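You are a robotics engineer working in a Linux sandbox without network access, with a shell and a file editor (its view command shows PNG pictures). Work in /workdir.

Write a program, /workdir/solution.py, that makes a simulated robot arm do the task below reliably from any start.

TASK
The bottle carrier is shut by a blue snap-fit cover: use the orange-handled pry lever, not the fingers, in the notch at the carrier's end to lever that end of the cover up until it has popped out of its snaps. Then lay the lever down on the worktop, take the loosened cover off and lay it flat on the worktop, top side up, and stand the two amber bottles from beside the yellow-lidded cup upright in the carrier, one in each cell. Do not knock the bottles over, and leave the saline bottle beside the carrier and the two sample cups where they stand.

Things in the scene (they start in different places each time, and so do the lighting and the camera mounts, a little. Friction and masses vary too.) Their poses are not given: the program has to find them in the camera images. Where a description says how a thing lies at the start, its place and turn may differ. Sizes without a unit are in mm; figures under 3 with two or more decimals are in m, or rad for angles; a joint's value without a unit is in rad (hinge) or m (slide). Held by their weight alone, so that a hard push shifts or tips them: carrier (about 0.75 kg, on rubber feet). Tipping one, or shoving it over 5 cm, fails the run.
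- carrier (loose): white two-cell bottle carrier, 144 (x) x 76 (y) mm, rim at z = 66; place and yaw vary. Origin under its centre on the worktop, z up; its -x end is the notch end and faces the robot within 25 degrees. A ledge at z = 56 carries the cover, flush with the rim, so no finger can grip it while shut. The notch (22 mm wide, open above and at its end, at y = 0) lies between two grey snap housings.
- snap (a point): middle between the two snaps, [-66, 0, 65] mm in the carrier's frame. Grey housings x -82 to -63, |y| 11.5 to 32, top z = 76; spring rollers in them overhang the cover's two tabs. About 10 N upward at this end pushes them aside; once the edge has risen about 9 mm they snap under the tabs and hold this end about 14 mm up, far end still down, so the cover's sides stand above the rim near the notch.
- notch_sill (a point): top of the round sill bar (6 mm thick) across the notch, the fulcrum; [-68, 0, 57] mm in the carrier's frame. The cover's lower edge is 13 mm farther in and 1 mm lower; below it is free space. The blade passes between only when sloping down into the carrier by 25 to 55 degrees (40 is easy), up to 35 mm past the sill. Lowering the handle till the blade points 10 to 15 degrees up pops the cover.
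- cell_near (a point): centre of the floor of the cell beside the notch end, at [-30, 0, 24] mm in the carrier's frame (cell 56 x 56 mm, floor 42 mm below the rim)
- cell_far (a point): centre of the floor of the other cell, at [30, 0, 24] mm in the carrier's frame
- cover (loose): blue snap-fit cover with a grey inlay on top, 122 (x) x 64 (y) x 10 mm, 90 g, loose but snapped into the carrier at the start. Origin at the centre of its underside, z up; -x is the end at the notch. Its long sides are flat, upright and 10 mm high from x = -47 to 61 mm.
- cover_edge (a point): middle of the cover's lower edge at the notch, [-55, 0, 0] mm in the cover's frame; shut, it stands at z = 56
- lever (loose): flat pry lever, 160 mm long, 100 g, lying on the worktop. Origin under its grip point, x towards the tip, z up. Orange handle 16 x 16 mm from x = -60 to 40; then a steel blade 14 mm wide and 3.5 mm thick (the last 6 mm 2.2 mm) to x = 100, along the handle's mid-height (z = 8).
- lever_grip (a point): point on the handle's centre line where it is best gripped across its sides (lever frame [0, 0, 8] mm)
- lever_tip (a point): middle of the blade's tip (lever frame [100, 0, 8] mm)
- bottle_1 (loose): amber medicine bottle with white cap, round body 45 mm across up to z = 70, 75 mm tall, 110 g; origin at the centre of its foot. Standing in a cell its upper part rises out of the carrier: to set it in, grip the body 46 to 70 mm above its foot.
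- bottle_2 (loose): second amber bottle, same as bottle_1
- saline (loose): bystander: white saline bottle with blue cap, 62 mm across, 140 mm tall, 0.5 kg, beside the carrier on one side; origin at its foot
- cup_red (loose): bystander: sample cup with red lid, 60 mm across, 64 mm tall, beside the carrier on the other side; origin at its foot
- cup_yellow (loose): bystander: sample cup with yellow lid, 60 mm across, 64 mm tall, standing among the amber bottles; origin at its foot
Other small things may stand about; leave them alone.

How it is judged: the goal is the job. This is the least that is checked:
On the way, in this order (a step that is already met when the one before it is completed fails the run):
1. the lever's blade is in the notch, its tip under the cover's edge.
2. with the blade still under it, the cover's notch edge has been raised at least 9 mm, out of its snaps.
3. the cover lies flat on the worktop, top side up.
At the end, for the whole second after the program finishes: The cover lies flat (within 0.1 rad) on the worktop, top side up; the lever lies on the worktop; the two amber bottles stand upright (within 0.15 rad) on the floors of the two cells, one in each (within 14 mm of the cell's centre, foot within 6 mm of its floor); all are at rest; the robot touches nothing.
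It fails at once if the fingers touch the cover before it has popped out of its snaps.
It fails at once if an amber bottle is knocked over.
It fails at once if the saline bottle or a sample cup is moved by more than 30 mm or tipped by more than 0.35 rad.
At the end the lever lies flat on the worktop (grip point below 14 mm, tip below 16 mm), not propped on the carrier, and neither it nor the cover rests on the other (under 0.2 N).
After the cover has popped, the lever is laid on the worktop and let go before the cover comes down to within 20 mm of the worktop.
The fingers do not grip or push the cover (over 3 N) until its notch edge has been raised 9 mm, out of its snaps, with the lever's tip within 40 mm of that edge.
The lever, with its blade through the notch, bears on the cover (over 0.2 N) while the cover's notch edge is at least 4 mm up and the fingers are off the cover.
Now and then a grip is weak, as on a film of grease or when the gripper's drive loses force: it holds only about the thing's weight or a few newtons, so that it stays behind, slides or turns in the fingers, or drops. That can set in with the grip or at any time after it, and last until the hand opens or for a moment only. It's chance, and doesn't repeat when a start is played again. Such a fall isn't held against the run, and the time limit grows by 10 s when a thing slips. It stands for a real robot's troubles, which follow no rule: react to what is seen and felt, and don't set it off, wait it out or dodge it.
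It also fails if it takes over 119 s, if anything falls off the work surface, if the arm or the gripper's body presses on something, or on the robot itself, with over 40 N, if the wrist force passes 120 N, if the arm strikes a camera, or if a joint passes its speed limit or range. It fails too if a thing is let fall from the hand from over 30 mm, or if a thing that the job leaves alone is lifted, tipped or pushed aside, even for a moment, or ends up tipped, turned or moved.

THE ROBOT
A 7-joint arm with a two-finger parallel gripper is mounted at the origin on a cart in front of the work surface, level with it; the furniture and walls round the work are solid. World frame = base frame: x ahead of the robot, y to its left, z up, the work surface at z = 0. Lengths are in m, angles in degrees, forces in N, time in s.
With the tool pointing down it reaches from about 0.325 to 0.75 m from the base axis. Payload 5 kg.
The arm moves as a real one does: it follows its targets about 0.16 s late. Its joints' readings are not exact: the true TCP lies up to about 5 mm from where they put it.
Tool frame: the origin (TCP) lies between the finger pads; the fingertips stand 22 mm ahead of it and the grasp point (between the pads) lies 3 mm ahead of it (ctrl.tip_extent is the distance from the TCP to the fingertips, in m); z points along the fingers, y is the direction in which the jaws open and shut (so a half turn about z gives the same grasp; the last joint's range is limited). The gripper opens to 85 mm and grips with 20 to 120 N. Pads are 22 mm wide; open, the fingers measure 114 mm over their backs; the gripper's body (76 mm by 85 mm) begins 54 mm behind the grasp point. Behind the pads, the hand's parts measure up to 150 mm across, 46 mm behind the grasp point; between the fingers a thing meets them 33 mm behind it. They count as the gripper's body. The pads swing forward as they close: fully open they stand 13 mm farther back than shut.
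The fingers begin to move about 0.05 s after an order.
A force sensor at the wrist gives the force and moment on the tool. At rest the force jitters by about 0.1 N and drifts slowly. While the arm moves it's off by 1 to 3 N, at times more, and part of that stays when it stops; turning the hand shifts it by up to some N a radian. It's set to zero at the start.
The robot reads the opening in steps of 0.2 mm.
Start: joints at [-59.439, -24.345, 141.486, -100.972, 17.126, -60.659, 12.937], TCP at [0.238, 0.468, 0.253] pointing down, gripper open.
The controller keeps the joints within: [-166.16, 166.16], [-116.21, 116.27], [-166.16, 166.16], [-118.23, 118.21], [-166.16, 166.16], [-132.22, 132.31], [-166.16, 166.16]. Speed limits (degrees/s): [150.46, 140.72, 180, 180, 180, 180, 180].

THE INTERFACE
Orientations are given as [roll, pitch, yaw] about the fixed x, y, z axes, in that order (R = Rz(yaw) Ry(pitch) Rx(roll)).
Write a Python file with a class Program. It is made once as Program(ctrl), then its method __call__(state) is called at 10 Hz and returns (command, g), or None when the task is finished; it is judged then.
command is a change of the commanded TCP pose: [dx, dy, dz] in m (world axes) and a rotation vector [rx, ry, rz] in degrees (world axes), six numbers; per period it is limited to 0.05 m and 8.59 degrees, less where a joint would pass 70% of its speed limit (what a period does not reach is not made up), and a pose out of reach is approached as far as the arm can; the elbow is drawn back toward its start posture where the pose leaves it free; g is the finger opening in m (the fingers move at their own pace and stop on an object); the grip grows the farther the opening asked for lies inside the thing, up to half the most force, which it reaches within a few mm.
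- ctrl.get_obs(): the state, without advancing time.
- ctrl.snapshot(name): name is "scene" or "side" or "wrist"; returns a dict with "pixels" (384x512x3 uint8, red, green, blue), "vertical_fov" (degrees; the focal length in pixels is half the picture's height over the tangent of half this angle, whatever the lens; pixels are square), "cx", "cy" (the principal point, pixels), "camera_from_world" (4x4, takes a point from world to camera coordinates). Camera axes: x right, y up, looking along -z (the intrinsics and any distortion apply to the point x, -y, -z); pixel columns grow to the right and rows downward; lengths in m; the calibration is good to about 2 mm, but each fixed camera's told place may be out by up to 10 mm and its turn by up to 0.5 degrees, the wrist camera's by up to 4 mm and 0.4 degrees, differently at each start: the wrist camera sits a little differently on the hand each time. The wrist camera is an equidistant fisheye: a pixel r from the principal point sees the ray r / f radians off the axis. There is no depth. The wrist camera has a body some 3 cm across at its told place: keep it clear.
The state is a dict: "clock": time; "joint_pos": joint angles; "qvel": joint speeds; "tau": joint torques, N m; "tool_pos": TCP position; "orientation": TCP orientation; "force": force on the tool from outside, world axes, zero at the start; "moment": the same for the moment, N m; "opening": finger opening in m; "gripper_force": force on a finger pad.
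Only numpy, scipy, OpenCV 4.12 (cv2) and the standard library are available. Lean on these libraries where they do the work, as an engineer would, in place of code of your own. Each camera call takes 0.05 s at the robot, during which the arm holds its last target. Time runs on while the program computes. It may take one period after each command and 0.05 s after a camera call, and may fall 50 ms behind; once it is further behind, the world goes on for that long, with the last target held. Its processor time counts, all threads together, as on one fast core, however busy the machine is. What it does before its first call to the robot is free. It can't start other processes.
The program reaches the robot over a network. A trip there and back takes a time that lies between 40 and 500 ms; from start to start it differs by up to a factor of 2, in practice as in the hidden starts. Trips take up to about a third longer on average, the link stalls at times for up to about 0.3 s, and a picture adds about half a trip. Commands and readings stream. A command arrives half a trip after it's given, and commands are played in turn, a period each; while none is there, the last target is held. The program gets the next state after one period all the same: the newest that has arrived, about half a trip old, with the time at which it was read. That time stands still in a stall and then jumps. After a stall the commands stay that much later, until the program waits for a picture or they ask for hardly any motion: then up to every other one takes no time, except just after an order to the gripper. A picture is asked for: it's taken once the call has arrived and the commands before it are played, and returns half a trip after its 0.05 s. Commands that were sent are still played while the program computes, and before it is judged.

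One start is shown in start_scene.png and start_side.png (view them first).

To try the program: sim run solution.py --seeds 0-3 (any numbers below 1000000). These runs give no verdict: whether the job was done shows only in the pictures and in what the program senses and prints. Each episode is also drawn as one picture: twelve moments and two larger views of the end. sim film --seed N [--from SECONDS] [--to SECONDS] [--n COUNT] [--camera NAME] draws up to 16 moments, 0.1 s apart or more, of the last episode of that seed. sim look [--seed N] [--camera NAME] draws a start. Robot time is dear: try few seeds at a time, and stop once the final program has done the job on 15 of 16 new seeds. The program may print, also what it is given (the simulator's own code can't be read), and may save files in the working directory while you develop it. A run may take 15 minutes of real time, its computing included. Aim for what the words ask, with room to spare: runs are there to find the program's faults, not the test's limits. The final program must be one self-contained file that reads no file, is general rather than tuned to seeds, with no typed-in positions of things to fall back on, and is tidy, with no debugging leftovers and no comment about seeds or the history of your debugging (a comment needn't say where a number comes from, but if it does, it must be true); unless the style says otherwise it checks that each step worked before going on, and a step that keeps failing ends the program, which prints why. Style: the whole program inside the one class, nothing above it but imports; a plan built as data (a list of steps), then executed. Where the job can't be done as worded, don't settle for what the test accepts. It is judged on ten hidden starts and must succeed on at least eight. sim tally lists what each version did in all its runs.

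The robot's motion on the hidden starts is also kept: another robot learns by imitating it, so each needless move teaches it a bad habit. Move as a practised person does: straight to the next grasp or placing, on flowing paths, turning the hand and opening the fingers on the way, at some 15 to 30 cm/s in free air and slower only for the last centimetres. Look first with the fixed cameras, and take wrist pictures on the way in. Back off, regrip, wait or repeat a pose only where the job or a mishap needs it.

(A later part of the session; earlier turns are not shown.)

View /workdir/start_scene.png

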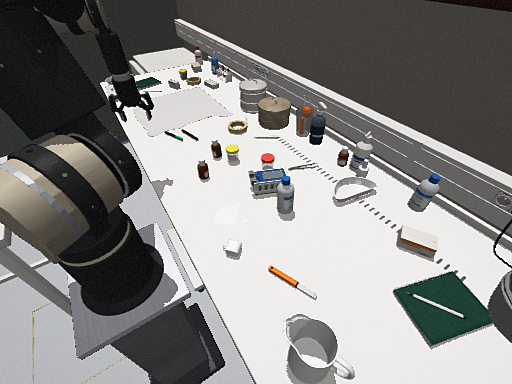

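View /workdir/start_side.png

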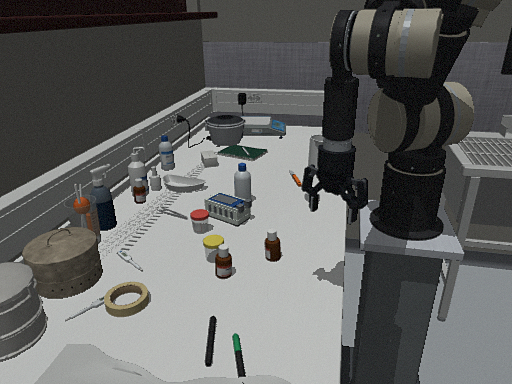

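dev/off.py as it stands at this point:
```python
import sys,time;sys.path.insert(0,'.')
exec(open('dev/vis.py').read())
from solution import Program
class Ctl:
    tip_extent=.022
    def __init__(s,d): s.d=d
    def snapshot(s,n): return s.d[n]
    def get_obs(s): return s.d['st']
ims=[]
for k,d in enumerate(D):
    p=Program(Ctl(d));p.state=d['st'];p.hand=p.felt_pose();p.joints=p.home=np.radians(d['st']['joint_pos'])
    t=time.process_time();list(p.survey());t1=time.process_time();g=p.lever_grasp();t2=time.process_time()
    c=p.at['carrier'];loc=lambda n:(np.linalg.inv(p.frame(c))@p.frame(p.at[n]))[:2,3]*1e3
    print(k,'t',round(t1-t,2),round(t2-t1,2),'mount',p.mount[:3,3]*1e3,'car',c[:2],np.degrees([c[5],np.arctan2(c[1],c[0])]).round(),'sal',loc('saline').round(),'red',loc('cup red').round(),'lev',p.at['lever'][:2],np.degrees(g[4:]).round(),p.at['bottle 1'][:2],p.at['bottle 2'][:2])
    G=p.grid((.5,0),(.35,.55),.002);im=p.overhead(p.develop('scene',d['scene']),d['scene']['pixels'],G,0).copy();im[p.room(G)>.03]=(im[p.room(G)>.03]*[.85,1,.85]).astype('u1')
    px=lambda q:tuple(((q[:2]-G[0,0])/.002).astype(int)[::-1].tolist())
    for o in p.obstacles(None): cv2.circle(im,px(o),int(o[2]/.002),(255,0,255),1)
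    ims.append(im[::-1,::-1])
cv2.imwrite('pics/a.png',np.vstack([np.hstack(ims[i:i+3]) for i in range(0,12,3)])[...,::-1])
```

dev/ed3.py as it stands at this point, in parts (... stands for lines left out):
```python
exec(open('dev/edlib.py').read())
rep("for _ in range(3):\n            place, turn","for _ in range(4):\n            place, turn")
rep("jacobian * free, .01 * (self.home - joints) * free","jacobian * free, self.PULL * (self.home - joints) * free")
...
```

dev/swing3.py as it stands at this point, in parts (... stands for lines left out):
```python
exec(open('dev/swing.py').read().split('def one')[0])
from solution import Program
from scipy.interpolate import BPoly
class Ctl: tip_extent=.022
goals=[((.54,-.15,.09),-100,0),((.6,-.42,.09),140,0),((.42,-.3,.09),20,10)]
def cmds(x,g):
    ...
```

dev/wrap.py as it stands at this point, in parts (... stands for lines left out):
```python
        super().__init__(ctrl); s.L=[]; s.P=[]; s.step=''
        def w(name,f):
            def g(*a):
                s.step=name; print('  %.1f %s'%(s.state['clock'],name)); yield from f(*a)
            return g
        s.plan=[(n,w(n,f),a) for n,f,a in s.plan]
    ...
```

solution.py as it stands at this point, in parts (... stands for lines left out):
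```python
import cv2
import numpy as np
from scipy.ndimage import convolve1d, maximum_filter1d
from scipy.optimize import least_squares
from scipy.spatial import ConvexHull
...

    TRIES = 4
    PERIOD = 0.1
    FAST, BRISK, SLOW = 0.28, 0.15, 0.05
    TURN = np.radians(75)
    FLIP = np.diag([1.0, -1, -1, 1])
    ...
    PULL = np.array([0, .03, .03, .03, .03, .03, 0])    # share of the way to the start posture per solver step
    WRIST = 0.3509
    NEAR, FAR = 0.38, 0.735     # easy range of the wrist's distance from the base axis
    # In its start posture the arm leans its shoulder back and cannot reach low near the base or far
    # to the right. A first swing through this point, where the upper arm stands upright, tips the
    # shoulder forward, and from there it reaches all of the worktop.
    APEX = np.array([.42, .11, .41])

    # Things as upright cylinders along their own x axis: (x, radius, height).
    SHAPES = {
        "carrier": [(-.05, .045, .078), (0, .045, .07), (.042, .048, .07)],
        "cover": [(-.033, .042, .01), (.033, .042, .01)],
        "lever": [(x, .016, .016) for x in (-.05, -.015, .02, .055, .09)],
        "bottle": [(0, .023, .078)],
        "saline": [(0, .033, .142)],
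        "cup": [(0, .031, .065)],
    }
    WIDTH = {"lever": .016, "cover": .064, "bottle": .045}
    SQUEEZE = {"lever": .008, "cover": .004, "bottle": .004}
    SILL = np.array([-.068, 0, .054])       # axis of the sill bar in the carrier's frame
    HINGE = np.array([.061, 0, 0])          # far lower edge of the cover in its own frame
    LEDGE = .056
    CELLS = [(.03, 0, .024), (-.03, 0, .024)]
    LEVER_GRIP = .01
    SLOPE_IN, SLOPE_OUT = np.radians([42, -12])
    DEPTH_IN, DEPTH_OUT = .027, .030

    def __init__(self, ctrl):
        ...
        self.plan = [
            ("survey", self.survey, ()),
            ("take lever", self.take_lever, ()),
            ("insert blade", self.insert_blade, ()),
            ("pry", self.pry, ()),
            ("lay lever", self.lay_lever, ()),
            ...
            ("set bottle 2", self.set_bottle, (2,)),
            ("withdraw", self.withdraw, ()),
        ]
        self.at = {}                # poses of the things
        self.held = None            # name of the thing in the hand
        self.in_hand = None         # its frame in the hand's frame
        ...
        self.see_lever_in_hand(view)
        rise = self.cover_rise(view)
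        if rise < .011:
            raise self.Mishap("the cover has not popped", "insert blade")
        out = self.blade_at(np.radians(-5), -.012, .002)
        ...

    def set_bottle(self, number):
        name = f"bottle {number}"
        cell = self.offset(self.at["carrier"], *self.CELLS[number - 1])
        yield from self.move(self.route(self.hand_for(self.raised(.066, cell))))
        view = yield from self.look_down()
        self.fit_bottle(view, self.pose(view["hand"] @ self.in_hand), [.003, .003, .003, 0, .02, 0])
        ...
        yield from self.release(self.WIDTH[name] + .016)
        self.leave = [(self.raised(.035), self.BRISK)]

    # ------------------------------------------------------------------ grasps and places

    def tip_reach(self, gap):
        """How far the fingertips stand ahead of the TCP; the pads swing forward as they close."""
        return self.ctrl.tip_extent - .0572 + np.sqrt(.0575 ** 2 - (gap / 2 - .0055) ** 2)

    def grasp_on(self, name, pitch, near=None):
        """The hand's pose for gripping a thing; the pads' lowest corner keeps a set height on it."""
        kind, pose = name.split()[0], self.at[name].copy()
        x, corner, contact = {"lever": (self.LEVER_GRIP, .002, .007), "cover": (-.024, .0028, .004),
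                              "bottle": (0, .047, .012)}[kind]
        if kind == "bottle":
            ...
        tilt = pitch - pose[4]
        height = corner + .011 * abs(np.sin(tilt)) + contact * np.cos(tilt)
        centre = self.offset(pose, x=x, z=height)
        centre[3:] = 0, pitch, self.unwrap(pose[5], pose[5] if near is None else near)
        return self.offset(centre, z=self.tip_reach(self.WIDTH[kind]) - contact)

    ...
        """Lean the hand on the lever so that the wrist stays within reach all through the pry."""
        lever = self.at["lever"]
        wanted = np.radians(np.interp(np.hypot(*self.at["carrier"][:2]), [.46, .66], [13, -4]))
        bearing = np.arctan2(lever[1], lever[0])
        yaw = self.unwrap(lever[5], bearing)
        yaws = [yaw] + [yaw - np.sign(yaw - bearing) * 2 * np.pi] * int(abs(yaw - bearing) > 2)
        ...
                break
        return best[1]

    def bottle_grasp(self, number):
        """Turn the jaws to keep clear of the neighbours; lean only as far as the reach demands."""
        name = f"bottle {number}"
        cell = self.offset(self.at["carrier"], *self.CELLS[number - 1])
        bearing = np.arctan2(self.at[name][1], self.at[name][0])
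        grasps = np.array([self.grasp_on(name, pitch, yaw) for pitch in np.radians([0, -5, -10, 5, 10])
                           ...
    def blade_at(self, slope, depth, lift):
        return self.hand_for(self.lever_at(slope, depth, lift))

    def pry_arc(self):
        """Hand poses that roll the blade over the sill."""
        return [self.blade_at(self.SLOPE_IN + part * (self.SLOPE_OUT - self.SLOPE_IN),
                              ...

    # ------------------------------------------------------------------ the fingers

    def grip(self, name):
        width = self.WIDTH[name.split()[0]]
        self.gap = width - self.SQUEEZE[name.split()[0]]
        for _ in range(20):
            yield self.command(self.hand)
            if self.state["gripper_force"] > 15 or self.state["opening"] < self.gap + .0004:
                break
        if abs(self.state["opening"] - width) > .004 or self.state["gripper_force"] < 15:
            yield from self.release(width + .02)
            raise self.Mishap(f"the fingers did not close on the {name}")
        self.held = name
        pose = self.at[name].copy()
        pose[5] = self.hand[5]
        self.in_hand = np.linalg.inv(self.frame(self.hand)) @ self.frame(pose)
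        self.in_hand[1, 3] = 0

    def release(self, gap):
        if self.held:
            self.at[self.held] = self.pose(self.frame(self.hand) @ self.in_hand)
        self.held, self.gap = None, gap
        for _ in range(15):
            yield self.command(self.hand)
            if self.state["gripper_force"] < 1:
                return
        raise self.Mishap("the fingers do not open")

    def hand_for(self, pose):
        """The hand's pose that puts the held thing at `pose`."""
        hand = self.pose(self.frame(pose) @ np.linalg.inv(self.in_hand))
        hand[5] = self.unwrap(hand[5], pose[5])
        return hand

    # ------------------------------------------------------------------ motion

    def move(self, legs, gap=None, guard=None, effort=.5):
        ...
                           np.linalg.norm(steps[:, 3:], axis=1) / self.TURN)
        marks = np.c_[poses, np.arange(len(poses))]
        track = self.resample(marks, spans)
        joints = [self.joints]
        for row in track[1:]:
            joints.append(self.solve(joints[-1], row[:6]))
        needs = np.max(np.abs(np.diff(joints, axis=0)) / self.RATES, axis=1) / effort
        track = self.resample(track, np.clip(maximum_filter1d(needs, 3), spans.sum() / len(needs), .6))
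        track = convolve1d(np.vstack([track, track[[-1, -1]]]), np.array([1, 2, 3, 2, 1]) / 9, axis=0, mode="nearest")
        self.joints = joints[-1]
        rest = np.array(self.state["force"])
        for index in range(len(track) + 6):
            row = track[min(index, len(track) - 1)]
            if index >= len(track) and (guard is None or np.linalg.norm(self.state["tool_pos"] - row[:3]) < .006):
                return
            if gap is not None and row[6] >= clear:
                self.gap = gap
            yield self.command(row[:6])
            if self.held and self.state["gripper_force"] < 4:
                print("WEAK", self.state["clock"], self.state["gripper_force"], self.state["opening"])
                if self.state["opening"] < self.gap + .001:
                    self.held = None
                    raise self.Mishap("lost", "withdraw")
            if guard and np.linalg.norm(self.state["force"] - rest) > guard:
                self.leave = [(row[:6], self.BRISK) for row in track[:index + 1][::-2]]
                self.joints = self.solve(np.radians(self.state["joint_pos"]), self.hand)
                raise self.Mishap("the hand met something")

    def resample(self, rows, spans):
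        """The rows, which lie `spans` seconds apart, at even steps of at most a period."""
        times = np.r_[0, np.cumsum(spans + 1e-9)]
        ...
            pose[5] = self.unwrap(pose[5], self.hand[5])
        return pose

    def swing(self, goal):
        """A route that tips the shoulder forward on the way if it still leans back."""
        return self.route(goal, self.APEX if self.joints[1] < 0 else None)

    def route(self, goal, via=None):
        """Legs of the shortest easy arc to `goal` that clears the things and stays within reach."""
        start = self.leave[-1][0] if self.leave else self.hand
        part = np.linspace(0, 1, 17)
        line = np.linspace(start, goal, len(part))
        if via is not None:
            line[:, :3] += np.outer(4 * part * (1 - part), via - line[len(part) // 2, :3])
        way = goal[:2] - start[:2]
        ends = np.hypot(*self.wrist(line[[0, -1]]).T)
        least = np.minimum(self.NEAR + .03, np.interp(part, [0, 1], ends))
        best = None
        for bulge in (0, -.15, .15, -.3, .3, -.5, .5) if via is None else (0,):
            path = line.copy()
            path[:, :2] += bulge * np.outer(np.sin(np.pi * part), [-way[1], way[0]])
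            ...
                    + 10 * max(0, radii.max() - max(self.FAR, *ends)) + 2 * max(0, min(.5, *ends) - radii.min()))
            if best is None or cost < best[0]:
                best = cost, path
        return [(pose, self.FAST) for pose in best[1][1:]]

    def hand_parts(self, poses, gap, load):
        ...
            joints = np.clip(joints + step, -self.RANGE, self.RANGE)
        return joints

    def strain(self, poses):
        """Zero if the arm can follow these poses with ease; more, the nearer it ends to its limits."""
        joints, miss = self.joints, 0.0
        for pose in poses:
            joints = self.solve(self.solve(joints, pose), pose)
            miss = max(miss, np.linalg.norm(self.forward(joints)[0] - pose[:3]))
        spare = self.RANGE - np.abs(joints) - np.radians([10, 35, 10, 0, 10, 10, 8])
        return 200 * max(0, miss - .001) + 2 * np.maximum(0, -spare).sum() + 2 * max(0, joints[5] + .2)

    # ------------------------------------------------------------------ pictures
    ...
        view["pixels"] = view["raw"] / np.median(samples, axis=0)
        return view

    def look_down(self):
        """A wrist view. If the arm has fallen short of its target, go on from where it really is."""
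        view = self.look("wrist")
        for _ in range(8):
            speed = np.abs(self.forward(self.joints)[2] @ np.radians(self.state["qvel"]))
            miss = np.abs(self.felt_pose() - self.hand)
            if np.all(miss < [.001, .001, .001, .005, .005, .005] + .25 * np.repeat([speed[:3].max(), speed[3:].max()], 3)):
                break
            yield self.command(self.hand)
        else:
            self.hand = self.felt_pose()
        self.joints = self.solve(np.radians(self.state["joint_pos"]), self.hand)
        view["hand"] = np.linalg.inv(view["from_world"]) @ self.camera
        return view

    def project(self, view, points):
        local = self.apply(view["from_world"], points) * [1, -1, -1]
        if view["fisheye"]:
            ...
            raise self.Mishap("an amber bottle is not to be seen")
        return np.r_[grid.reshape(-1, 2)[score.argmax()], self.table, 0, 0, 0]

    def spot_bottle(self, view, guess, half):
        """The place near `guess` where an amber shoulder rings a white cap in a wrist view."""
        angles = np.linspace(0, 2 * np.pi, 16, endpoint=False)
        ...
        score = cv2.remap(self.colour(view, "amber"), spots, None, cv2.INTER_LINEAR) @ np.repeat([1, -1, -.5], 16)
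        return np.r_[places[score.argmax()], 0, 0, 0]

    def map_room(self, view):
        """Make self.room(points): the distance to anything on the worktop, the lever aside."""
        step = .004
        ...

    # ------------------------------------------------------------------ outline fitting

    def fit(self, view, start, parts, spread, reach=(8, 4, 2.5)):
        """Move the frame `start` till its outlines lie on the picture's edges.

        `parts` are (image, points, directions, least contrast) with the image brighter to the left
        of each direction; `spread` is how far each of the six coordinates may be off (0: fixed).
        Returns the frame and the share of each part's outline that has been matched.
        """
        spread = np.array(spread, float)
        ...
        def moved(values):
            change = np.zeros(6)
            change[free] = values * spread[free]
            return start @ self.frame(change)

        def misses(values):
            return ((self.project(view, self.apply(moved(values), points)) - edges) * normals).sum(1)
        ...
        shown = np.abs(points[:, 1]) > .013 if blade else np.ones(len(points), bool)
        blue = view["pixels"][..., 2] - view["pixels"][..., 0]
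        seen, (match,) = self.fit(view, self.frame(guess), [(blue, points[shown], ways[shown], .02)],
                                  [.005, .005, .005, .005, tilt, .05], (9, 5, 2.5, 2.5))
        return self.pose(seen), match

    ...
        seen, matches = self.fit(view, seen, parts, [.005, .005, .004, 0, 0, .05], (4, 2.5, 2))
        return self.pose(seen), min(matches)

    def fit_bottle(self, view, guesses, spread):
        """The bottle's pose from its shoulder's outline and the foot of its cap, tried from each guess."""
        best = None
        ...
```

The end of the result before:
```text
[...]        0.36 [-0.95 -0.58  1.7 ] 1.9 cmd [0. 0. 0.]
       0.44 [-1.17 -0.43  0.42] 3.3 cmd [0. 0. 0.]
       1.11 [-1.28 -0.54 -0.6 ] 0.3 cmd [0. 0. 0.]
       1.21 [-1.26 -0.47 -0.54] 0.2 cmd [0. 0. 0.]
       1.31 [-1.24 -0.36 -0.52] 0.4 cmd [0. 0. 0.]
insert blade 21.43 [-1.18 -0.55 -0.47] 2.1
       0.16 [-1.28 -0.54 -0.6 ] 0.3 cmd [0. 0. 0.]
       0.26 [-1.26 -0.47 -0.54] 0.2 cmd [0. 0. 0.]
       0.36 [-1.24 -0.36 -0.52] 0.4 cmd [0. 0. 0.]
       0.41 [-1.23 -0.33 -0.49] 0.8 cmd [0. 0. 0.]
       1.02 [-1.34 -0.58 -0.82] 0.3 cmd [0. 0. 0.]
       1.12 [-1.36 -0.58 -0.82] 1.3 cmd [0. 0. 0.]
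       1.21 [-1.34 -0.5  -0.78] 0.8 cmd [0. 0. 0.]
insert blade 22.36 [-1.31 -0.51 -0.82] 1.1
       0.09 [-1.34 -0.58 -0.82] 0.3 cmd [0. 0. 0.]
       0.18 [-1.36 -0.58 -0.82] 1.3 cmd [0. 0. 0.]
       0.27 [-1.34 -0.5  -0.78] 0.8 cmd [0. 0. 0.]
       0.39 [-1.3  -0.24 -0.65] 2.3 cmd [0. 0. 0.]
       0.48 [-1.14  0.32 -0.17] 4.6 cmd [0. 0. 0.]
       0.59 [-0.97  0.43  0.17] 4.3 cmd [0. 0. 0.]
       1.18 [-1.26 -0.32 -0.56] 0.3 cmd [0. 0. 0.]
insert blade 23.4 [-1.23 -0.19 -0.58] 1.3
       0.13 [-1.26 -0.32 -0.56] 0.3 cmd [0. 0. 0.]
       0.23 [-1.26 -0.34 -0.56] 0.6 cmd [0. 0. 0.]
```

```bash
cd /workdir && cat > dev/ed6.py <<'EOF'
exec(open('dev/edlib.py').read())
rep("from scipy.ndimage","from scipy.interpolate import BPoly\nfrom scipy.ndimage")
between("    # In its start posture the arm","    # Things as upright",'''    # In its start posture the arm leans its shoulder back and cannot reach low near the base or far
    # to the right. A first swing along this Bezier curve, over the top where the upper arm stands
    # upright, tips the shoulder forward, and from there the arm reaches all of the worktop.
    SWING = np.array([[.25, .37, .33, 0, 0, -.2], [.42, .15, .48, 0, 0, -.3], [.47, -.07, .29, 0, 0, -.3]])

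''')
rep('"bottle": [(0, .023, .078)]','"bottle": [(0, .023, .098)]')
rep('''    SQUEEZE = {"lever": .008, "cover": .004, "bottle": .004}
''','''    SQUEEZE = .008
''')
rep('''    LEVER_GRIP = .01
    SLOPE_IN, SLOPE_OUT = np.radians([42, -12])
''','''    POPPED = .008                           # least rise of the cover's edge that counts as popped
    SLOPE_IN, SLOPE_REST, SLOPE_OUT = np.radians([42, 21, -12])
''')
rep("FAST, BRISK, SLOW = 0.28","FAST, BRISK, SLOW = 0.29")
between("        self.at = {} ","    # ------------------------------------------------------------------ grasps and places",'''        self.failures = {name: 0 for name, _, _ in self.plan}
        self.at = {}                # poses of the things
        self.astray = set()         # things that are no longer where self.at puts them
        self.held = None            # name of the thing in the hand
        self.in_hand = None         # its frame in the hand's frame
        self.popped = False
        self.leave = []             # legs that take the hand clear; they open the next move
        self.gap = .085
        self.mount = np.eye(4)      # true wrist camera frame from the told one
        self.table = 0.0            # the worktop's height as the arm's readings put it
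        self.state = self.hand = self.joints = self.home = self.camera = self.room = None
        self.runner = self.execute()

    def __call__(self, state):
        self.state = state
        return next(self.runner, None)

    def execute(self):
        """Run the plan. A step may return the name of the step to go on with."""
        self.hand = self.felt_pose()
        self.joints = self.home = np.radians(self.state["joint_pos"])
        names = list(self.failures)
        index = 0
        while index < len(self.plan):
            name, action, args = self.plan[index]
            try:
                jump = yield from action(*args)
                index = names.index(jump) if jump else index + 1
            except self.Mishap as mishap:
                self.failures[name] += 1
                print(f"{self.state['clock']:.1f} s, {name}: {mishap}")
                if self.failures[name] >= self.TRIES:
                    print(f"Giving up: '{name}' failed {self.TRIES} times.")
                    return
                index = names.index(mishap.redo or name)
        print("Done.")

    # ------------------------------------------------------------------ steps

    def survey(self):
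        """Find everything with the fixed cameras and calibrate the wrist camera on the fingers."""
        views = [self.look("scene"), self.look("side")]
        self.calibrate(self.look("wrist"))
        self.find_things(views)
        self.map_room(views[0])
        yield from ()

    def take_lever(self):
        if "lever" in self.astray:
            yield from self.find_again("lever", self.search_lever)
            if self.popped and self.lies_flat("lever"):
                return "take cover"
        if self.joints[1] < 0:
            self.leave = self.swing()
        flat = self.lies_flat("lever")
        grasp = self.lever_grasp()
        yield from self.move(self.route(self.offset(grasp, z=.075)), gap=.045, effort=.62)
        view = yield from self.look_down()
        if self.joints[1] < 0:
            raise self.Mishap("the shoulder has not tipped forward")
        self.adopt("lever", *self.search_lever(view, .12))
        if flat:
            self.table = self.at["lever"][2]
        grasp = self.grasp_on("lever", grasp[4], grasp[5])
        yield from self.move([(self.offset(grasp, z=.03), self.BRISK), (grasp, .07)], gap=.036, guard=12)
        yield from self.grip("lever")
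        if not flat:
            return "pry"
        self.leave = [(self.raised(.04), self.BRISK)]

    def insert_blade(self):
        """Hold the tip over the cover, see both in one picture, and slide the blade in."""
        yield from self.move(self.route(self.blade_at(self.SLOPE_IN - .1, .018, .056)))
        view = yield from self.look_down()
        rough = self.find_cover(view, self.at["carrier"], self.table + self.LEDGE, .03, .14)
        pose, match = self.fit_cover(view, rough, tilt=.005, blade=True)
        if self.failures["pry"] and self.cover_rise(view) > self.POPPED:
            self.popped = True
            return "lay lever"
        if self.lever_has_slipped(view) or self.failures["insert blade"] == 2:
            yield from self.lay("lever", self.at["carrier"])
            raise self.Mishap("the lever does not sit right in the fingers", "take lever")
        if match < .6:
            raise self.Mishap("the cover's outline does not fit")
        self.at["carrier"] = self.offset(pose, z=-self.LEDGE) * [1, 1, 1, 0, 0, 1]
        yield from self.move(self.way_in(), guard=8, effort=.2)

    def pry(self):
        yield from self.move(self.roll_to(self.SLOPE_OUT, self.DEPTH_OUT), guard=30, effort=.25)
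        view = yield from self.look_down()
        self.popped = self.cover_rise(view) > self.POPPED
        if self.lever_has_slipped(view):
            pose, match = self.fit_lever_in_notch(view)
            if match > .5:
                self.in_hand = np.linalg.inv(view["hand"]) @ self.frame(pose)
                if not self.popped:
                    slope = max(pose[4], self.SLOPE_REST)
                    yield from self.move(self.roll_to(slope, self.in_notch()[1]), effort=.25)
                    yield from self.release(.045)
                    self.leave = [(self.offset(self.hand, z=.03), self.BRISK)]
                    raise self.Mishap("the lever has slipped in the fingers", "take lever")
        if not self.popped:
            self.leave = self.roll_to(self.SLOPE_IN, self.DEPTH_IN) + self.way_in()[-2::-1]
            raise self.Mishap("the cover has not popped", "insert blade")
        out = self.blade_at(self.in_notch()[0] + .12, -.012, .002)
        self.leave = [(out, .08), (self.raised(.015, out), self.BRISK)]

    def lay_lever(self):
        yield from self.lay("lever", self.at["carrier"])

    def take_cover(self):
        undisturbed = "cover" not in self.at
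        if undisturbed:
            self.at["cover"] = self.ajar(self.at["carrier"], .014)
        elif "cover" in self.astray:
            yield from self.find_again("cover", self.search_cover)
            if self.lies_flat("cover"):
                return "take bottle 1"
        grasp = self.grasp_on("cover", 0, self.at["carrier"][5])
        yield from self.move(self.route(self.offset(grasp, x=.01, z=.06)), gap=.085)
        view = yield from self.look_down()
        self.adopt("cover", *self.fit_cover(view, self.at["cover"], tilt=.03))
        if undisturbed:
            hinge = self.offset(self.at["cover"], *self.HINGE) * [1, 1, 1, 0, 0, 1]
            self.at["carrier"] = self.offset(hinge, x=-self.HINGE[0], z=-self.LEDGE)
            self.table = self.at["carrier"][2]
        grasp = self.grasp_on("cover", 0, grasp[5])
        yield from self.move([(self.raised(.022, grasp), self.BRISK), (grasp, .06)], gap=.078, guard=12)
        yield from self.grip("cover")
        self.leave = [(self.raised(.015), .07), (self.raised(.04), self.BRISK)]

    def lay_cover(self):
        yield from self.lay("cover", self.at["bottle 1"])

    def take_bottle(self, number):
        name = f"bottle {number}"
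        if name in self.astray:
            yield from self.find_again(name, lambda view, half: self.search_bottle(view, half, number))
        if self.in_cell(number):
            return f"set {name}"
        grasp = self.bottle_grasp(number)
        yield from self.move(self.route(self.offset(grasp, x=-.01, z=.068)), gap=.075)
        view = yield from self.look_down()
        self.adopt(name, *self.fit_standing(view, np.r_[self.at[name][:2], self.table], .04))
        grasp = self.grasp_on(name, grasp[4], grasp[5])
        yield from self.move([(self.raised(.04, grasp), self.BRISK), (grasp, .1)], gap=.066, guard=10)
        yield from self.grip(name)
        self.leave = [(self.raised(.03), self.BRISK)]

    def set_bottle(self, number):
        if not self.held:
            return
        cell = self.cell(number)
        yield from self.move(self.route(self.hand_for(self.raised(.066, cell))))
        view = yield from self.look_down()
        self.see_bottle_in_hand(view)
        goal = self.hand_for(self.raised(.003, cell))
        yield from self.move([(self.raised(.03, goal), .07), (self.raised(.01, goal), .1), (goal, self.SLOW)],
                             guard=10)
        yield from self.release(.062)
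        self.leave = [(self.raised(.06), self.BRISK)]

    def withdraw(self):
        """Lift the hand clear and see that a bottle stands in each cell."""
        yield from self.move([(self.raised(.09), self.BRISK)])
        view = yield from self.look_down()
        for number in (1, 2):
            name = f"bottle {number}"
            self.at[name], match = self.fit_standing(view, self.cell(number), .015)
            if match < .5 or not self.in_cell(number):
                self.astray.add(name)
                raise self.Mishap(f"{name} does not stand in its cell", f"take {name}")

    def lay(self, name, toward):
        """Lay the held thing flat on a free spot that is on the way to `toward`."""
        goal = self.hand_for(self.raised(.002, self.free_spot(name, toward)))
        legs = self.route(self.raised(.045, goal)) + [(self.raised(.012, goal), self.BRISK), (goal, .04)]
        yield from self.move(legs)
        yield from self.release(self.WIDTH[name] + .016)
        self.leave = [(self.raised(.035), self.BRISK)]
        if np.linalg.norm(self.state["tool_pos"] - goal[:3]) > .01:
            self.astray.add(name)
            raise self.Mishap(f"the {name} has not come down on the worktop", f"take {name}")

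    def adopt(self, name, pose, match):
        """Take a measured pose for the thing if its outline fits and it is about where it was."""
        if match < .6 or np.linalg.norm(pose[:3] - self.at[name][:3]) > .05:
            self.astray.add(name)
            raise self.Mishap(f"{name} is not under the hand")
        self.at[name] = pose

    def find_again(self, name, search):
        """Look for a stray thing from above its last place, and failing that with a fixed camera."""
        for _ in range(2):
            above = self.offset(np.r_[self.at[name][:2], self.table + .18, 0, 0, self.hand[5]], x=-.03)
            radius = np.hypot(*above[:2])
            above[:2] *= np.clip(radius, self.NEAR, self.FAR - .04) / radius
            yield from self.move(self.route(above), gap=.085)
            pose, match = search((yield from self.look_down()), .16)
            if match >= .6:
                self.at[name] = pose
                self.astray.discard(name)
                return
            pose, _ = search(self.look("scene"), .4)
            if pose is None or np.hypot(*(pose - self.at[name])[:2]) < .03:
                break
            self.at[name] = pose
        raise self.Mishap(f"{name} is not to be found in a pose that can be gripped")

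    def lies_flat(self, name):
        return abs(self.at[name][2] - self.table) < .007 and np.abs(self.at[name][3:5]).max() < .06

    def cell(self, number):
        return self.offset(self.at["carrier"], *self.CELLS[number - 1])

    def in_cell(self, number):
        return np.linalg.norm((self.at[f"bottle {number}"] - self.cell(number))[:3]) < .013

''')
rep("def grasp_on(self, name, pitch, near=None):","def grasp_on(self, name, pitch, near):")
rep('''{"lever": (self.LEVER_GRIP, .002, .007), "cover": (-.024, .0028, .004),''','''{"lever": (.01, .003, .007), "cover": (-.014, .002, .004),''')
rep("self.unwrap(pose[5], pose[5] if near is None else near)","self.unwrap(pose[5], near)")
between("        bearing = np.arctan2(lever[1], lever[0])","    def bottle_grasp",'''        if not self.lies_flat("lever"):
            return self.grasp_on("lever", max(lever[4] + wanted, -.2), self.at["carrier"][5])
        bearing = np.arctan2(lever[1], lever[0])
        yaw = self.unwrap(lever[5], bearing)
        yaws = [yaw] + [yaw - np.sign(yaw - bearing) * 2 * np.pi] * int(abs(yaw - bearing) > 2)
        joints, _ = self.strain(self.joints, [pose for pose, _ in self.leave])
        best = None
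        for change in np.radians([0, -4, 4, -8, 8]):
            for near in yaws:
                grasp = self.grasp_on("lever", wanted + change, near)
                path = [pose for pose, _ in self.route(self.offset(grasp, z=.075))[1::2]] + [grasp]
                cost = (self.strain(joints, path)[1] + abs(change) + .02 * abs(near - bearing)
                        + 100 * max(0, .015 - self.clearance([grasp], .04, "lever")[0]))
                if best is None or cost < best[0]:
                    best = cost, grasp
            if best[0] < .15:
                break
        return best[1]

''')
rep('''        cell = self.offset(self.at["carrier"], *self.CELLS[number - 1])
        bearing''','''        cell = self.cell(number)
        bearing''')
between("    def pry_arc(self):","    def ajar(",'''    def in_notch(self):
        """The slope of the held lever and how far its tip lies past the sill."""
        lever = self.frame(self.hand) @ self.in_hand
        sill = self.offset(self.at["carrier"], *self.SILL)[:3]
        return self.pose(lever)[4], .1 - self.apply(np.linalg.inv(lever), sill)[0]

    def way_in(self):
        """Legs that slide the blade down between the sill and the cover's edge."""
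        return [(self.blade_at(self.SLOPE_IN, depth, lift), speed) for depth, lift, speed in
                [(-.006, .026, .1), (-.005, .0016, self.SLOW), (self.DEPTH_IN, .0014, .04)]]

    def roll_to(self, slope, depth):
        """Legs that roll the blade over the sill; it is held just off the sill while it is steep."""
        return [(self.blade_at(angle, reach, np.interp(angle, [self.SLOPE_REST, self.SLOPE_IN], [0, .0014])), .06)
                for angle, reach in np.linspace(self.in_notch(), (slope, depth), 12)[1:]]

''')
between("    def grip(self, name):","    def release(",'''    def grip(self, name):
        """Close on the thing; its place in the hand is taken from the last reading before the touch."""
        width = self.WIDTH[name.split()[0]]
        self.gap, felt = width - self.SQUEEZE, self.hand
        for _ in range(20):
            yield self.command(self.hand)
            if self.state["gripper_force"] > 15 or self.state["opening"] < self.gap + .001:
                break
            if self.state["opening"] > width:
                felt = self.felt_pose()
        if not -.006 < self.state["opening"] - width < .003 or self.state["gripper_force"] < 15:
            yield from self.release(width + .02)
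            self.leave = [(self.offset(self.hand, z=.03), self.BRISK)]
            raise self.Mishap(f"the fingers have no firm hold on {name}")
        self.held = name
        if np.linalg.norm((felt - self.hand)[:3]) < .004:
            self.hand = felt
        pose = self.at[name].copy()
        pose[5] = self.hand[5]
        self.in_hand = np.linalg.inv(self.frame(self.hand)) @ self.frame(pose)
        self.in_hand[1, 3] = 0

    def check_hold(self):
        """Raise a mishap if the fingers have closed on nothing: the held thing has slipped out."""
        if self.held and self.state["gripper_force"] < 4 and self.state["opening"] < self.gap + .002:
            name, self.held = self.held, None
            self.at[name] = np.r_[self.apply(self.frame(self.felt_pose()), self.in_hand[:3, 3])[:2], self.table, 0, 0, 0]
            self.astray.add(name)
            self.gap = self.WIDTH[name.split()[0]] + .016
            self.leave = [(self.raised(.04), self.BRISK)]
            raise self.Mishap(f"{name} has slipped out of the fingers", f"take {name}")

''')
between("        self.joints = joints[-1]\n","    def resample",'''        rest = np.array(self.state["force"])
        for index in range(len(track) + 8):
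            row = track[min(index, len(track) - 1)]
            if index >= len(track) and (guard is None or np.linalg.norm(self.state["tool_pos"] - row[:3]) < .006):
                break
            if gap is not None and row[6] >= clear:
                self.gap = gap
            yield self.command(row[:6])
            self.joints = np.radians(self.state["joint_pos"])
            self.check_hold()
            if guard and np.linalg.norm(self.state["force"] - rest) > guard:
                self.leave = [(row[:6], self.BRISK) for row in track[:index + 1][::-2]]
                raise self.Mishap("the hand met something")
        self.joints = joints[-1]

''')
rep("        joints = [self.joints]\n","        joints = [self.solve(self.joints, self.hand)]\n")
between("    def swing(self, goal):","        start = self.leave[-1][0]",'''    def swing(self):
        """Legs that tip the shoulder forward, from the start pose on."""
        place, turn, _ = self.forward(self.home)
        start = np.r_[place, Rotation.from_matrix(turn).as_euler("xyz")]
        back = self.route(start) if np.linalg.norm(place - self.hand[:3]) > .03 else []
        curve = BPoly(np.vstack([start, self.SWING])[:, None], [0, 1])
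        return back + [(pose, self.FAST) for pose in curve(np.linspace(0, 1, 17)[1:])]

    def route(self, goal):
        """Legs of the shortest easy arc to `goal` that clears the things and stays within reach."""
''')
rep('''        if via is not None:
            line[:, :3] += np.outer(4 * part * (1 - part), via - line[len(part) // 2, :3])
''','')
rep(" if via is None else (0,):",":")
rep('''        return [(pose, self.FAST) for pose in best[1][1:]]''','''        path = best[1][1:]
        left = np.linalg.norm(path[:, :3] - goal[:3], axis=1)
        return list(zip(path, np.interp(left, [0, .06], [.11, self.FAST])))''')
between("    def strain(self","        for pose in poses:",'''    def strain(self, joints, poses):
        """The joints after following the poses, and a cost: zero unless they end near their limits."""
        miss = 0.0
''')
rep("        return 200 * max(0, miss","        return joints, 200 * max(0, miss")
between("    def look_down(self):","    def project(",'''    def look_down(self):
        """A wrist view. The next move starts from where the readings put the hand once it is still."""
        view = self.look("wrist")
        view["hand"] = np.linalg.inv(view["from_world"]) @ self.camera
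        seen = [self.state]
        for _ in range(10):
            self.check_hold()
            if len(seen) > 2 and np.ptp([state["tool_pos"] for state in seen[-3:]], axis=0).max() < .0008:
                break
            yield self.command(self.hand)
            if self.state["clock"] > seen[-1]["clock"]:
                seen.append(self.state)
        self.hand, self.joints = self.felt_pose(), np.radians(self.state["joint_pos"])
        return view

''')
between("    def spot_bottle(","    def map_room(",'''    def likeliest(self, view, colour, poses, points, weights):
        """The pose that puts the points of positive weight on the colour, and the others off it."""
        frames = self.frame(poses)
        spots = self.project(view, np.einsum("nij,kj->nki", frames[:, :3, :3], points) + frames[:, None, :3, 3])
        seen = cv2.remap(self.colour(view, colour), spots.astype(np.float32), None, cv2.INTER_LINEAR)
        return poses[np.argmax(seen @ weights)]

    def search_lever(self, view, half):
        """The lever's pose and match: flat on the worktop near its last place, or stuck in the notch."""
        rough = self.find_lever(view, self.at["lever"][:2], half)
        if not view["fisheye"]:
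            return rough, 0
        fits = [self.fit_lever_in_notch(view)] if self.failures["pry"] or self.popped else [(None, 0)]
        if rough is not None:
            pose, match = self.fit_lever(view, rough)
            fits.append((pose, match * (abs(pose[2] - self.table) < .008)))
        return max(fits, key=lambda fit: fit[1])

    def search_cover(self, view, half):
        """The cover's pose and match: on the worktop or on the carrier, near its last place."""
        roughs = [self.find_cover(view, self.at["cover"], self.table, half, np.pi, .004)]
        if not view["fisheye"]:
            return roughs[0], 0
        roughs.append(self.find_cover(view, self.at["carrier"], self.table + self.LEDGE + .008, .08, .8, .004))
        fits = [self.fit_cover(view, self.find_cover(view, rough, rough[2], .008, .07), .1) for rough in roughs]
        return max(fits, key=lambda fit: fit[1])

    def search_bottle(self, view, half, number):
        """A bottle's pose and match: upright in its cell, or on the worktop near its last place."""
        centre, other = self.at[f"bottle {number}"][:2], self.at[f"bottle {3 - number}"]
        if not view["fisheye"]:
            return self.find_bottle([view], centre, half, [other]), 0
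        return max(self.fit_standing(view, self.cell(number), .012),
                   self.fit_standing(view, np.r_[centre, self.table], half, other), key=lambda fit: fit[1])

''')
rep("def fit(self, view, start, parts, spread, reach=(8, 4, 2.5)):","def fit(self, view, start, parts, spread, reach, pivot=(0, 0, 0)):")
rep('''(0: fixed).
        Returns the frame''','''(0: fixed),
        turning about `pivot`. Returns the frame''')
rep('''            return start @ self.frame(change)
''','''            shift = self.frame(change)
            shift[:3, 3] += pivot - shift[:3, :3] @ pivot
            return start @ shift
''')
rep('''[.005, .005, .005, .005, tilt, .05], (9, 5, 2.5, 2.5))''','''[.005, .005, .005, tilt / 3 + .003, tilt, .05], (9, 5, 2.5, 2.5))''')
rep('''    def fit_bottle(self, view, guesses, spread):''','''    def fit_lever_in_notch(self, view):
        """The pose of the lever with its blade on the sill."""
        poses = np.array([self.lever_at(slope, depth, 0) for slope in np.radians(np.arange(-30, 46, 5))
                          for depth in np.arange(.006, .05, .004)])
        xs = np.r_[np.linspace(-.045, .033, 9), -.057, -.066, -.074, .044, .052]
        points = np.array([(x, y, .015) for x in xs for y in (-.006, .006, -.0105, .0105)])
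        weights = np.where((np.abs(points[:, 1]) < .008) & (np.abs(points[:, 0] + .01) < .05), 1, -1)
        start = self.frame(self.likeliest(view, "orange", poses, points, weights))
        sill = self.apply(np.linalg.inv(start), self.offset(self.at["carrier"], *self.SILL)[:3])
        seen, matches = self.fit(view, start, self.lever_parts(view, -20), [.006, .002, .0003, 0, .1, .03],
                                 (9, 5, 2.5), sill)
        return self.pose(seen), min(matches[:2])

    def lever_has_slipped(self, view):
        """Whether the handle is seen away from where it was gripped."""
        start = view["hand"] @ self.in_hand
        seen, matches = self.fit(view, start, self.lever_parts(view, -10)[:2], [.003, .001, .003, 0, .03, .01],
                                 (8, 4, 2.5))
        ferrule = np.array([[.037, 0, .017]])
        shift = self.project(view, self.apply(seen, ferrule)) - self.project(view, self.apply(start, ferrule))
        return min(matches) < .5 or np.linalg.norm(shift) > 7 or abs(self.pose(np.linalg.inv(start) @ seen)[4]) > .1

    def fit_standing(self, view, guess, half, other=None):
        """The pose of the upright bottle near `guess`: an amber shoulder that rings a white cap."""
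        angles = np.linspace(0, 2 * np.pi, 16, endpoint=False)
        rings = np.vstack([self.circle(radius, angles, z) for radius, z in [(.018, .064), (.009, .08), (.028, .058)]])
        places = self.grid(guess[:2], half, .003).reshape(-1, 2)
        if other is not None:
            places = places[np.hypot(*(places - other[:2]).T) > .04]
        poses = np.c_[places, np.tile([guess[2], 0, 0, 0], (len(places), 1))]
        rough = self.likeliest(view, "amber", poses, rings, np.repeat([1, -1, -.5], 16))
        return self.fit_bottle(view, [rough], [.01, .01, .0005, 0, 0, 0])

    def see_bottle_in_hand(self, view):
        """Follow the bottle if it has slid down between the fingers."""
        gripped = self.pose(view["hand"] @ self.in_hand)
        guesses = [self.offset(gripped, z=-slide) for slide in (0, .007, .014, .021)]
        pose, match = self.fit_bottle(view, guesses, [.002, .001, .004, 0, 0, 0])
        if match > .5 and np.linalg.norm((pose - gripped)[:3]) > .004:
            self.in_hand = np.linalg.inv(view["hand"]) @ self.frame(pose)

    def fit_bottle(self, view, guesses, spread):''')
save()
EOF
python3 dev/ed6.py
sed -i 's/; yield from f(\*a)/; return (yield from f(*a))/' dev/wrap.py
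cat > dev/t11.py <<'EOF'
exec(open('dev/ld.py').read())
F=Program.fit
def fit(s,view,start,*a,**k):
    T,m=F(s,view,start,*a,**k); d=s.pose(np.linalg.inv(start)@T)
    print('      fit',(d[:3]*1e3).round(1),np.degrees(d[3:]).round(1),np.round(m,2)); return T,m
Program.fit=fit
for tag in sys.argv[1:]:
    L,P=load(tag)
    for q in P[3:]:
        p,v=restore(q)
        if q['step'] in('pry','insert blade'):
            print(tag,q['step'],q['st']['clock']);print('   rise',p.cover_rise(v)*1e3);print('   slipped',p.lever_has_slipped(v))
            if q['step']=='pry': a,m=p.fit_lever_in_notch(v);print('   notch',(a-p.pose(v['hand']@p.in_hand))*[1e3,1e3,1e3,57,57,57],m)
        if q['step']=='withdraw':
            for n in(1,2): a,m=p.fit_standing(v,p.cell(n),.015);print('cell',(a-p.cell(n))[:3]*1e3,m)
EOF
python3 dev/t11.py 1f0e5 da940 c59d6 1e1b9; python3 dev/off.py
```

```text
1f0e5 insert blade 10.475
      fit [-0.  -1.2  0.7] [-0. -0. -1.] [0.8]
      fit [ 0.9 -1.6 -3.4] [ 0.  -0.  -3.1] [0.83]
      fit [-1.4  2.5 -0.7] [ 0.  -0.  -4.7] [0.57]
   rise 3.485947189837052
      fit [3.3 0.1 0.3] [ 0.  -0.5 -0.1] [1.  0.6]
   slipped False
1f0e5 insert blade 14.225
      fit [1.4 2.6 4.1] [ 0.  -0.   0.2] [0.56]
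      fit [-0.6  3.1 -1.2] [ 0.  -0.   1.3] [0.49]
      fit [-0.9  3.1 -6.6] [ 0.  -0.   1.2] [0.51]
   rise 4.084157201179862
      fit [ 2.7  0.1 -0.3] [ 0.  -0.1  0. ] [1.   0.65]
   slipped False
1f0e5 pry 18.6
      fit [0.  2.2 4.8] [-0.   0.   0.3] [0.41]
      fit [1.5 3.  6. ] [ 0.   0.  -1.4] [0.95]
      fit [0.6 3.  0.8] [ 0.  -0.  -1.6] [1.]
   rise 14.738677076393571
      fit [3.3 0.1 0.3] [ 0.  -0.5 -0. ] [1.  0.6]
   slipped False
      fit [-2.2  2.3  0.1] [0.  0.3 0.7] [0.68 0.5  0.31]
   notch [ 7.46 -3.25  6.14 -0.24  5.18  0.67] 0.5
      fit [ 0.7 -0.7  2.1] [0. 0. 0.] [1.   0.44]
cell [ 3.73 -0.75  2.13] 0.71875
      fit [-3.6  4.  -0. ] [0. 0. 0.] [1. 1.]
cell [-0.64  0.98 -0.01] 1.0
da940 insert blade 9.7917
      fit [1.3 5.1 0.2] [-0.1 -0.  -0.4] [0.99]
      fit [ 1.2  5.2 -4.4] [-0.1 -0.4  0. ] [0.99]
      fit [ 1.6  5.3 -8.2] [-0.1 -3.4  0.1] [0.99]
   rise 0.1418523837122751
      fit [ 1.   0.3 -6.3] [-0.  -0.8 -0. ] [1.   0.85]
   slipped False
da940 pry 16.6667
      fit [-1.7 -7.6  5.4] [-0.1  0.1  4.2] [0.78]
      fit [-1.8  3.3 -1.2] [-0.  -0.   1.4] [0.17]
      fit [0. 0. 0.] [ 0.  0. -0.] [0.06]
   rise 5.479507985543703
      fit [ 1.1  0.4 -5.9] [ 0. -1.  0.] [1.  0.8]
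   slipped False
      fit [ 8.7 -6.1 12.2] [ 0.   7.4 -4.6] [1.   0.05 0.5 ]
   notch [ 1.23  1.03 -7.17  0.52 -3.79  0.04] 0.05
da940 insert blade 19.0917
      fit [ 0.3 -8.1  5. ] [0.  0.  3.6] [0.49]
      fit [-4.7 -0.   1.3] [0.  0.  0.2] [0.04]
      fit [-3.7  3.2  0.6] [ 0.  -0.  -0.1] [0.06]
   rise 4.953828764142208
      fit [ 1.4  0.3 -5.5] [-0.  -1.2  0. ] [1.   0.75]
   slipped False
da940 pry 25.5667
      fit [ 1.5 -5.5  9.3] [-0.1  0.1  2.9] [0.92]
      fit [1.9 0.1 1.1] [-0.   0.   3.3] [0.19]
      fit [-1.1 -0.1 -0.8] [-0.  -0.   3.2] [0.15]
   rise 9.369429081545013
      fit [ 1.2  0.3 -6. ] [-0.  -1.2  0.1] [1.  0.9]
   slipped False
      fit [ 3.2 -1.3  9.2] [ 0.   6.5 -3.1] [1.   0.9  0.38]
   notch [ 2.98  1.69 -5.04 -0.2  -3.37  0.04] 0.9
da940 insert blade 27.9917
      fit [ 1.8 -5.3  1.2] [0.  0.2 2.8] [1.]
      fit [ 1.4 -5.2 -3.8] [0.  0.1 3. ] [1.]
      fit [ 1.3 -5.2 -8.9] [-0.  -0.   3.2] [1.]
   rise 1.4208107183112315
      fit [ 1.   0.4 -6.3] [-0.  -1.   0.2] [1.  0.6]
   slipped False
da940 pry 33.3167
      fit [ 2.4 -1.3  9.9] [-0.   0.2  1. ] [0.79]
      fit [ 1.4 -1.3  4.3] [-0.1  0.2  1. ] [0.86]
      fit [ 0.6 -1.2 -1.1] [-0.1  0.1  1.1] [0.97]
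   rise 12.910554152724956
      fit [ 1.1  0.4 -6.1] [ 0.  -1.1  0.1] [1.  0.9]
   slipped False
      fit [-0.6 -1.8  5.8] [ 0.   4.8 -0.4] [1.  1.  0.5]
   notch [ 3.24  2.23 -3.63  0.35 -3.8  -0.07] 1.0
      fit [ 2.3 -1.2  8.3] [0. 0. 0.] [0.8  0.88]
cell [5.31 1.77 8.31] 0.8375
      fit [-4.2 -4.   0.3] [0. 0. 0.] [0.85 1.  ]
cell [-1.2  -0.96  0.27] 0.925
c59d6 insert blade 10.15
      fit [ 1.1 -1.7  1.5] [ 0.1 -0.  -1.4] [0.84]
      fit [-6.7 -1.6 -3.1] [ 0.  -0.2 -1.8] [0.73]
      fit [-6.4 -1.6 -7.6] [ 0.  -0.3 -1.8] [0.72]
   rise 1.5170569862042529
      fit [-1.5  0.2 -6.5] [ 0.  -0.3  0.1] [1. 1.]
   slipped False
c59d6 pry 17.45
      fit [3.3 1.5 9.4] [0.  0.2 0.2] [1.]
      fit [2.2 1.5 4.3] [0.  0.1 0.3] [1.]
      fit [ 1.4  1.5 -0.9] [ 0.  -0.1  0.3] [1.]
   rise 9.66136031270328
      fit [-1.3  0.1 -6.2] [-0.  -0.6  0.2] [1.   0.95]
   slipped False
      fit [-9.7  3.1 -9.5] [-0.  -9.9  0.1] [0.98 0.   0.38]
   notch [ 4.86 -1.41 -2.76 -0.08 -2.88 -0.06] 0.0
c59d6 insert blade 20.475
      fit [ 2.8 -0.3 26.2] [ 2.2  0.2 -4.6] [0.52]
      fit [ 2.4 -0.6 22.9] [ 0.1  8.6 -2. ] [0.64]
      fit [ 0.2 -0.4 18.2] [ 0.  14.4 -0.1] [1.]
   rise 45.33408331775942
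      fit [-1.6  0.2 -7. ] [ 0.  -0.4  0.1] [1. 1.]
   slipped False
c59d6 insert blade 21.425
      fit [ 2.3  0.1 27.5] [ 3.   0.1 -6.3] [0.56]
      fit [ 1.2 -0.8 26.4] [ 0.   0.6 -5.4] [0.55]
      fit [ 2.1 -1.1 23.8] [ 0.2  1.6 -3.9] [0.54]
   rise 27.662176981028068
      fit [-1.5  0.2 -6.8] [-0.  -0.4  0.1] [1. 1.]
   slipped False
c59d6 insert blade 22.3583
      fit [ 1.8  0.6 26.2] [ 5.5  0.1 -6.3] [0.55]
      fit [ 2.1 -0.9 27. ] [ 0.2  0.7 -5. ] [0.55]
      fit [ 1.5 -0.9 22.7] [ 0.3  0.4 -4.2] [0.52]
   rise 34.40845341397674
      fit [-1.5  0.2 -6.7] [-0.  -0.3  0.1] [1. 1.]
   slipped False
c59d6 insert blade 23.4
      fit [ 2.5 -0.2 28.8] [ 2.6  0.2 -6. ] [0.57]
      fit [ 0.5 -0.6 25.8] [ 0.   0.2 -5.7] [0.57]
      fit [ 2.1 -1.  23.5] [ 0.1  4.9 -3.2] [0.57]
   rise 41.70498192214591
      fit [-1.5  0.2 -6.7] [-0.  -0.4  0.1] [1. 1.]
   slipped False
1e1b9 insert blade 9.4667
      fit [3.3 1.6 1.4] [-0.  -0.1 -0.4] [0.97]
      fit [ 3.1  1.6 -3.3] [ 0.  -0.3 -0.5] [0.97]
      fit [-1.7  1.7 -8.2] [-0.  -0.4 -0.4] [0.76]
   rise 1.3393420449379356
      fit [-0.7  0.2 -4.6] [-0.  -0.8 -0.2] [1.   0.85]
   slipped False
1e1b9 pry 16.6
      fit [ 0.  -0.2  9.7] [-0.   0.1 -0.1] [0.77]
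      fit [2.7 0.1 4.3] [-0.   0.   0.4] [1.]
      fit [ 2.   0.1 -1.2] [-0.  -0.1  0.4] [1.]
   rise 11.15882404887452
      fit [-0.8  0.2 -4.4] [-0.  -1.2 -0.1] [1.   0.75]
   slipped False
      fit [2.2 0.8 6.1] [ 0.   5.  -0.3] [1.   0.75 0.38]
   notch [ 1.36  0.28 -3.37  0.04 -3.07 -0.28] 0.75
      fit [-0.4 -1.8  0.3] [0. 0. 0.] [0.9  0.69]
cell [2.56 1.16 0.3 ] 0.79375
      fit [-0.4  0.3  0.1] [0. 0. 0.] [1. 1.]
cell [5.64 0.26 0.08] 1.0
0 t 0.13 0.06 mount [ 1.2  -1.32  0.67] car [ 0.5  -0.06] [-21.  -7.] sal [  25. -128.] red [  7. 145.] lev [ 0.43 -0.3 ] [  5. -98.] [0.57 0.23] [0.4  0.38]
1 t 0.12 0.06 mount [-2.64 -0.67  0.14] car [ 0.6  -0.01] [21. -1.] sal [ 27. 123.] red [   4. -122.] lev [ 0.55 -0.3 ] [ -7. -69.] [0.51 0.27] [0.55 0.46]
2 t 0.11 0.06 mount [ 0.59 -1.67 -1.15] car [ 0.63 -0.02] [-17.  -2.] sal [  14. -113.] red [ 11. 141.] lev [ 0.49 -0.25] [-1. -9.] [0.65 0.3 ] [0.53 0.37]
3 t 0.11 0.06 mount [0.32 0.82 1.82] car [0.56 0.04] [4. 4.] sal [  22. -138.] red [ 29. 114.] lev [ 0.51 -0.29] [13. 81.] [0.5  0.32] [0.46 0.39]
4 t 0.11 0.06 mount [ 0.01  2.51 -2.91] car [ 0.59 -0.03] [-21.  -3.] sal [ 37. 135.] red [  15. -114.] lev [ 0.47 -0.4 ] [ -6. -99.] [0.54 0.31] [0.46 0.36]
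5 t 0.11 0.06 mount [ 0.91  4.11 -0.52] car [ 0.63 -0.03] [-9. -3.] sal [  11. -124.] red [ -4. 133.] lev [ 0.53 -0.31] [-2.  4.] [0.5  0.18] [0.59 0.39]
6 t 0.1 0.12 mount [1.26 0.12 2.83] car [ 0.6  -0.03] [-4. -3.] sal [ -15. -121.] red [ 23. 118.] lev [ 0.57 -0.41] [   9. -228.] [0.49 0.38] [0.37 0.46]
7 t 0.1 0.12 mount [-1.19  0.62  1.1 ] car [0.61 0.04] [-13.   4.] sal [ 37. 127.] red [   7. -121.] lev [ 0.58 -0.33] [ -0. 104.] [0.52 0.27] [0.46 0.44]
8 t 0.11 0.06 mount [1.59 0.6  0.77] car [0.54 0.05] [13.  6.] sal [  -6. -118.] red [ -5. 141.] lev [ 0.56 -0.36] [  -2. -133.] [0.38 0.31] [0.59 0.36]
9 t 0.1 0.12 mount [-2.33 -0.7  -2.3 ] car [0.6  0.01] [-13.   1.] sal [ 20. 128.] red [   2. -118.] lev [ 0.58 -0.38] [  -7. -151.] [0.54 0.29] [0.44 0.47]
10 t 0.1 0.01 mount [-1.29 -0.13  0.75] car [0.58 0.05] [13.  5.] sal [  11. -130.] red [-14. 118.] lev [ 0.54 -0.17] [   2. -102.] [0.5  0.27] [0.47 0.39]
11 t 0.1 0.13 mount [ 1.01 -1.64 -1.93] car [0.48 0.11] [-21.  13.] sal [ 61. 140.] red [  34. -120.] lev [ 0.45 -0.3 ] [  14. -189.] [0.49 0.24] [0.53 0.3 ]
```

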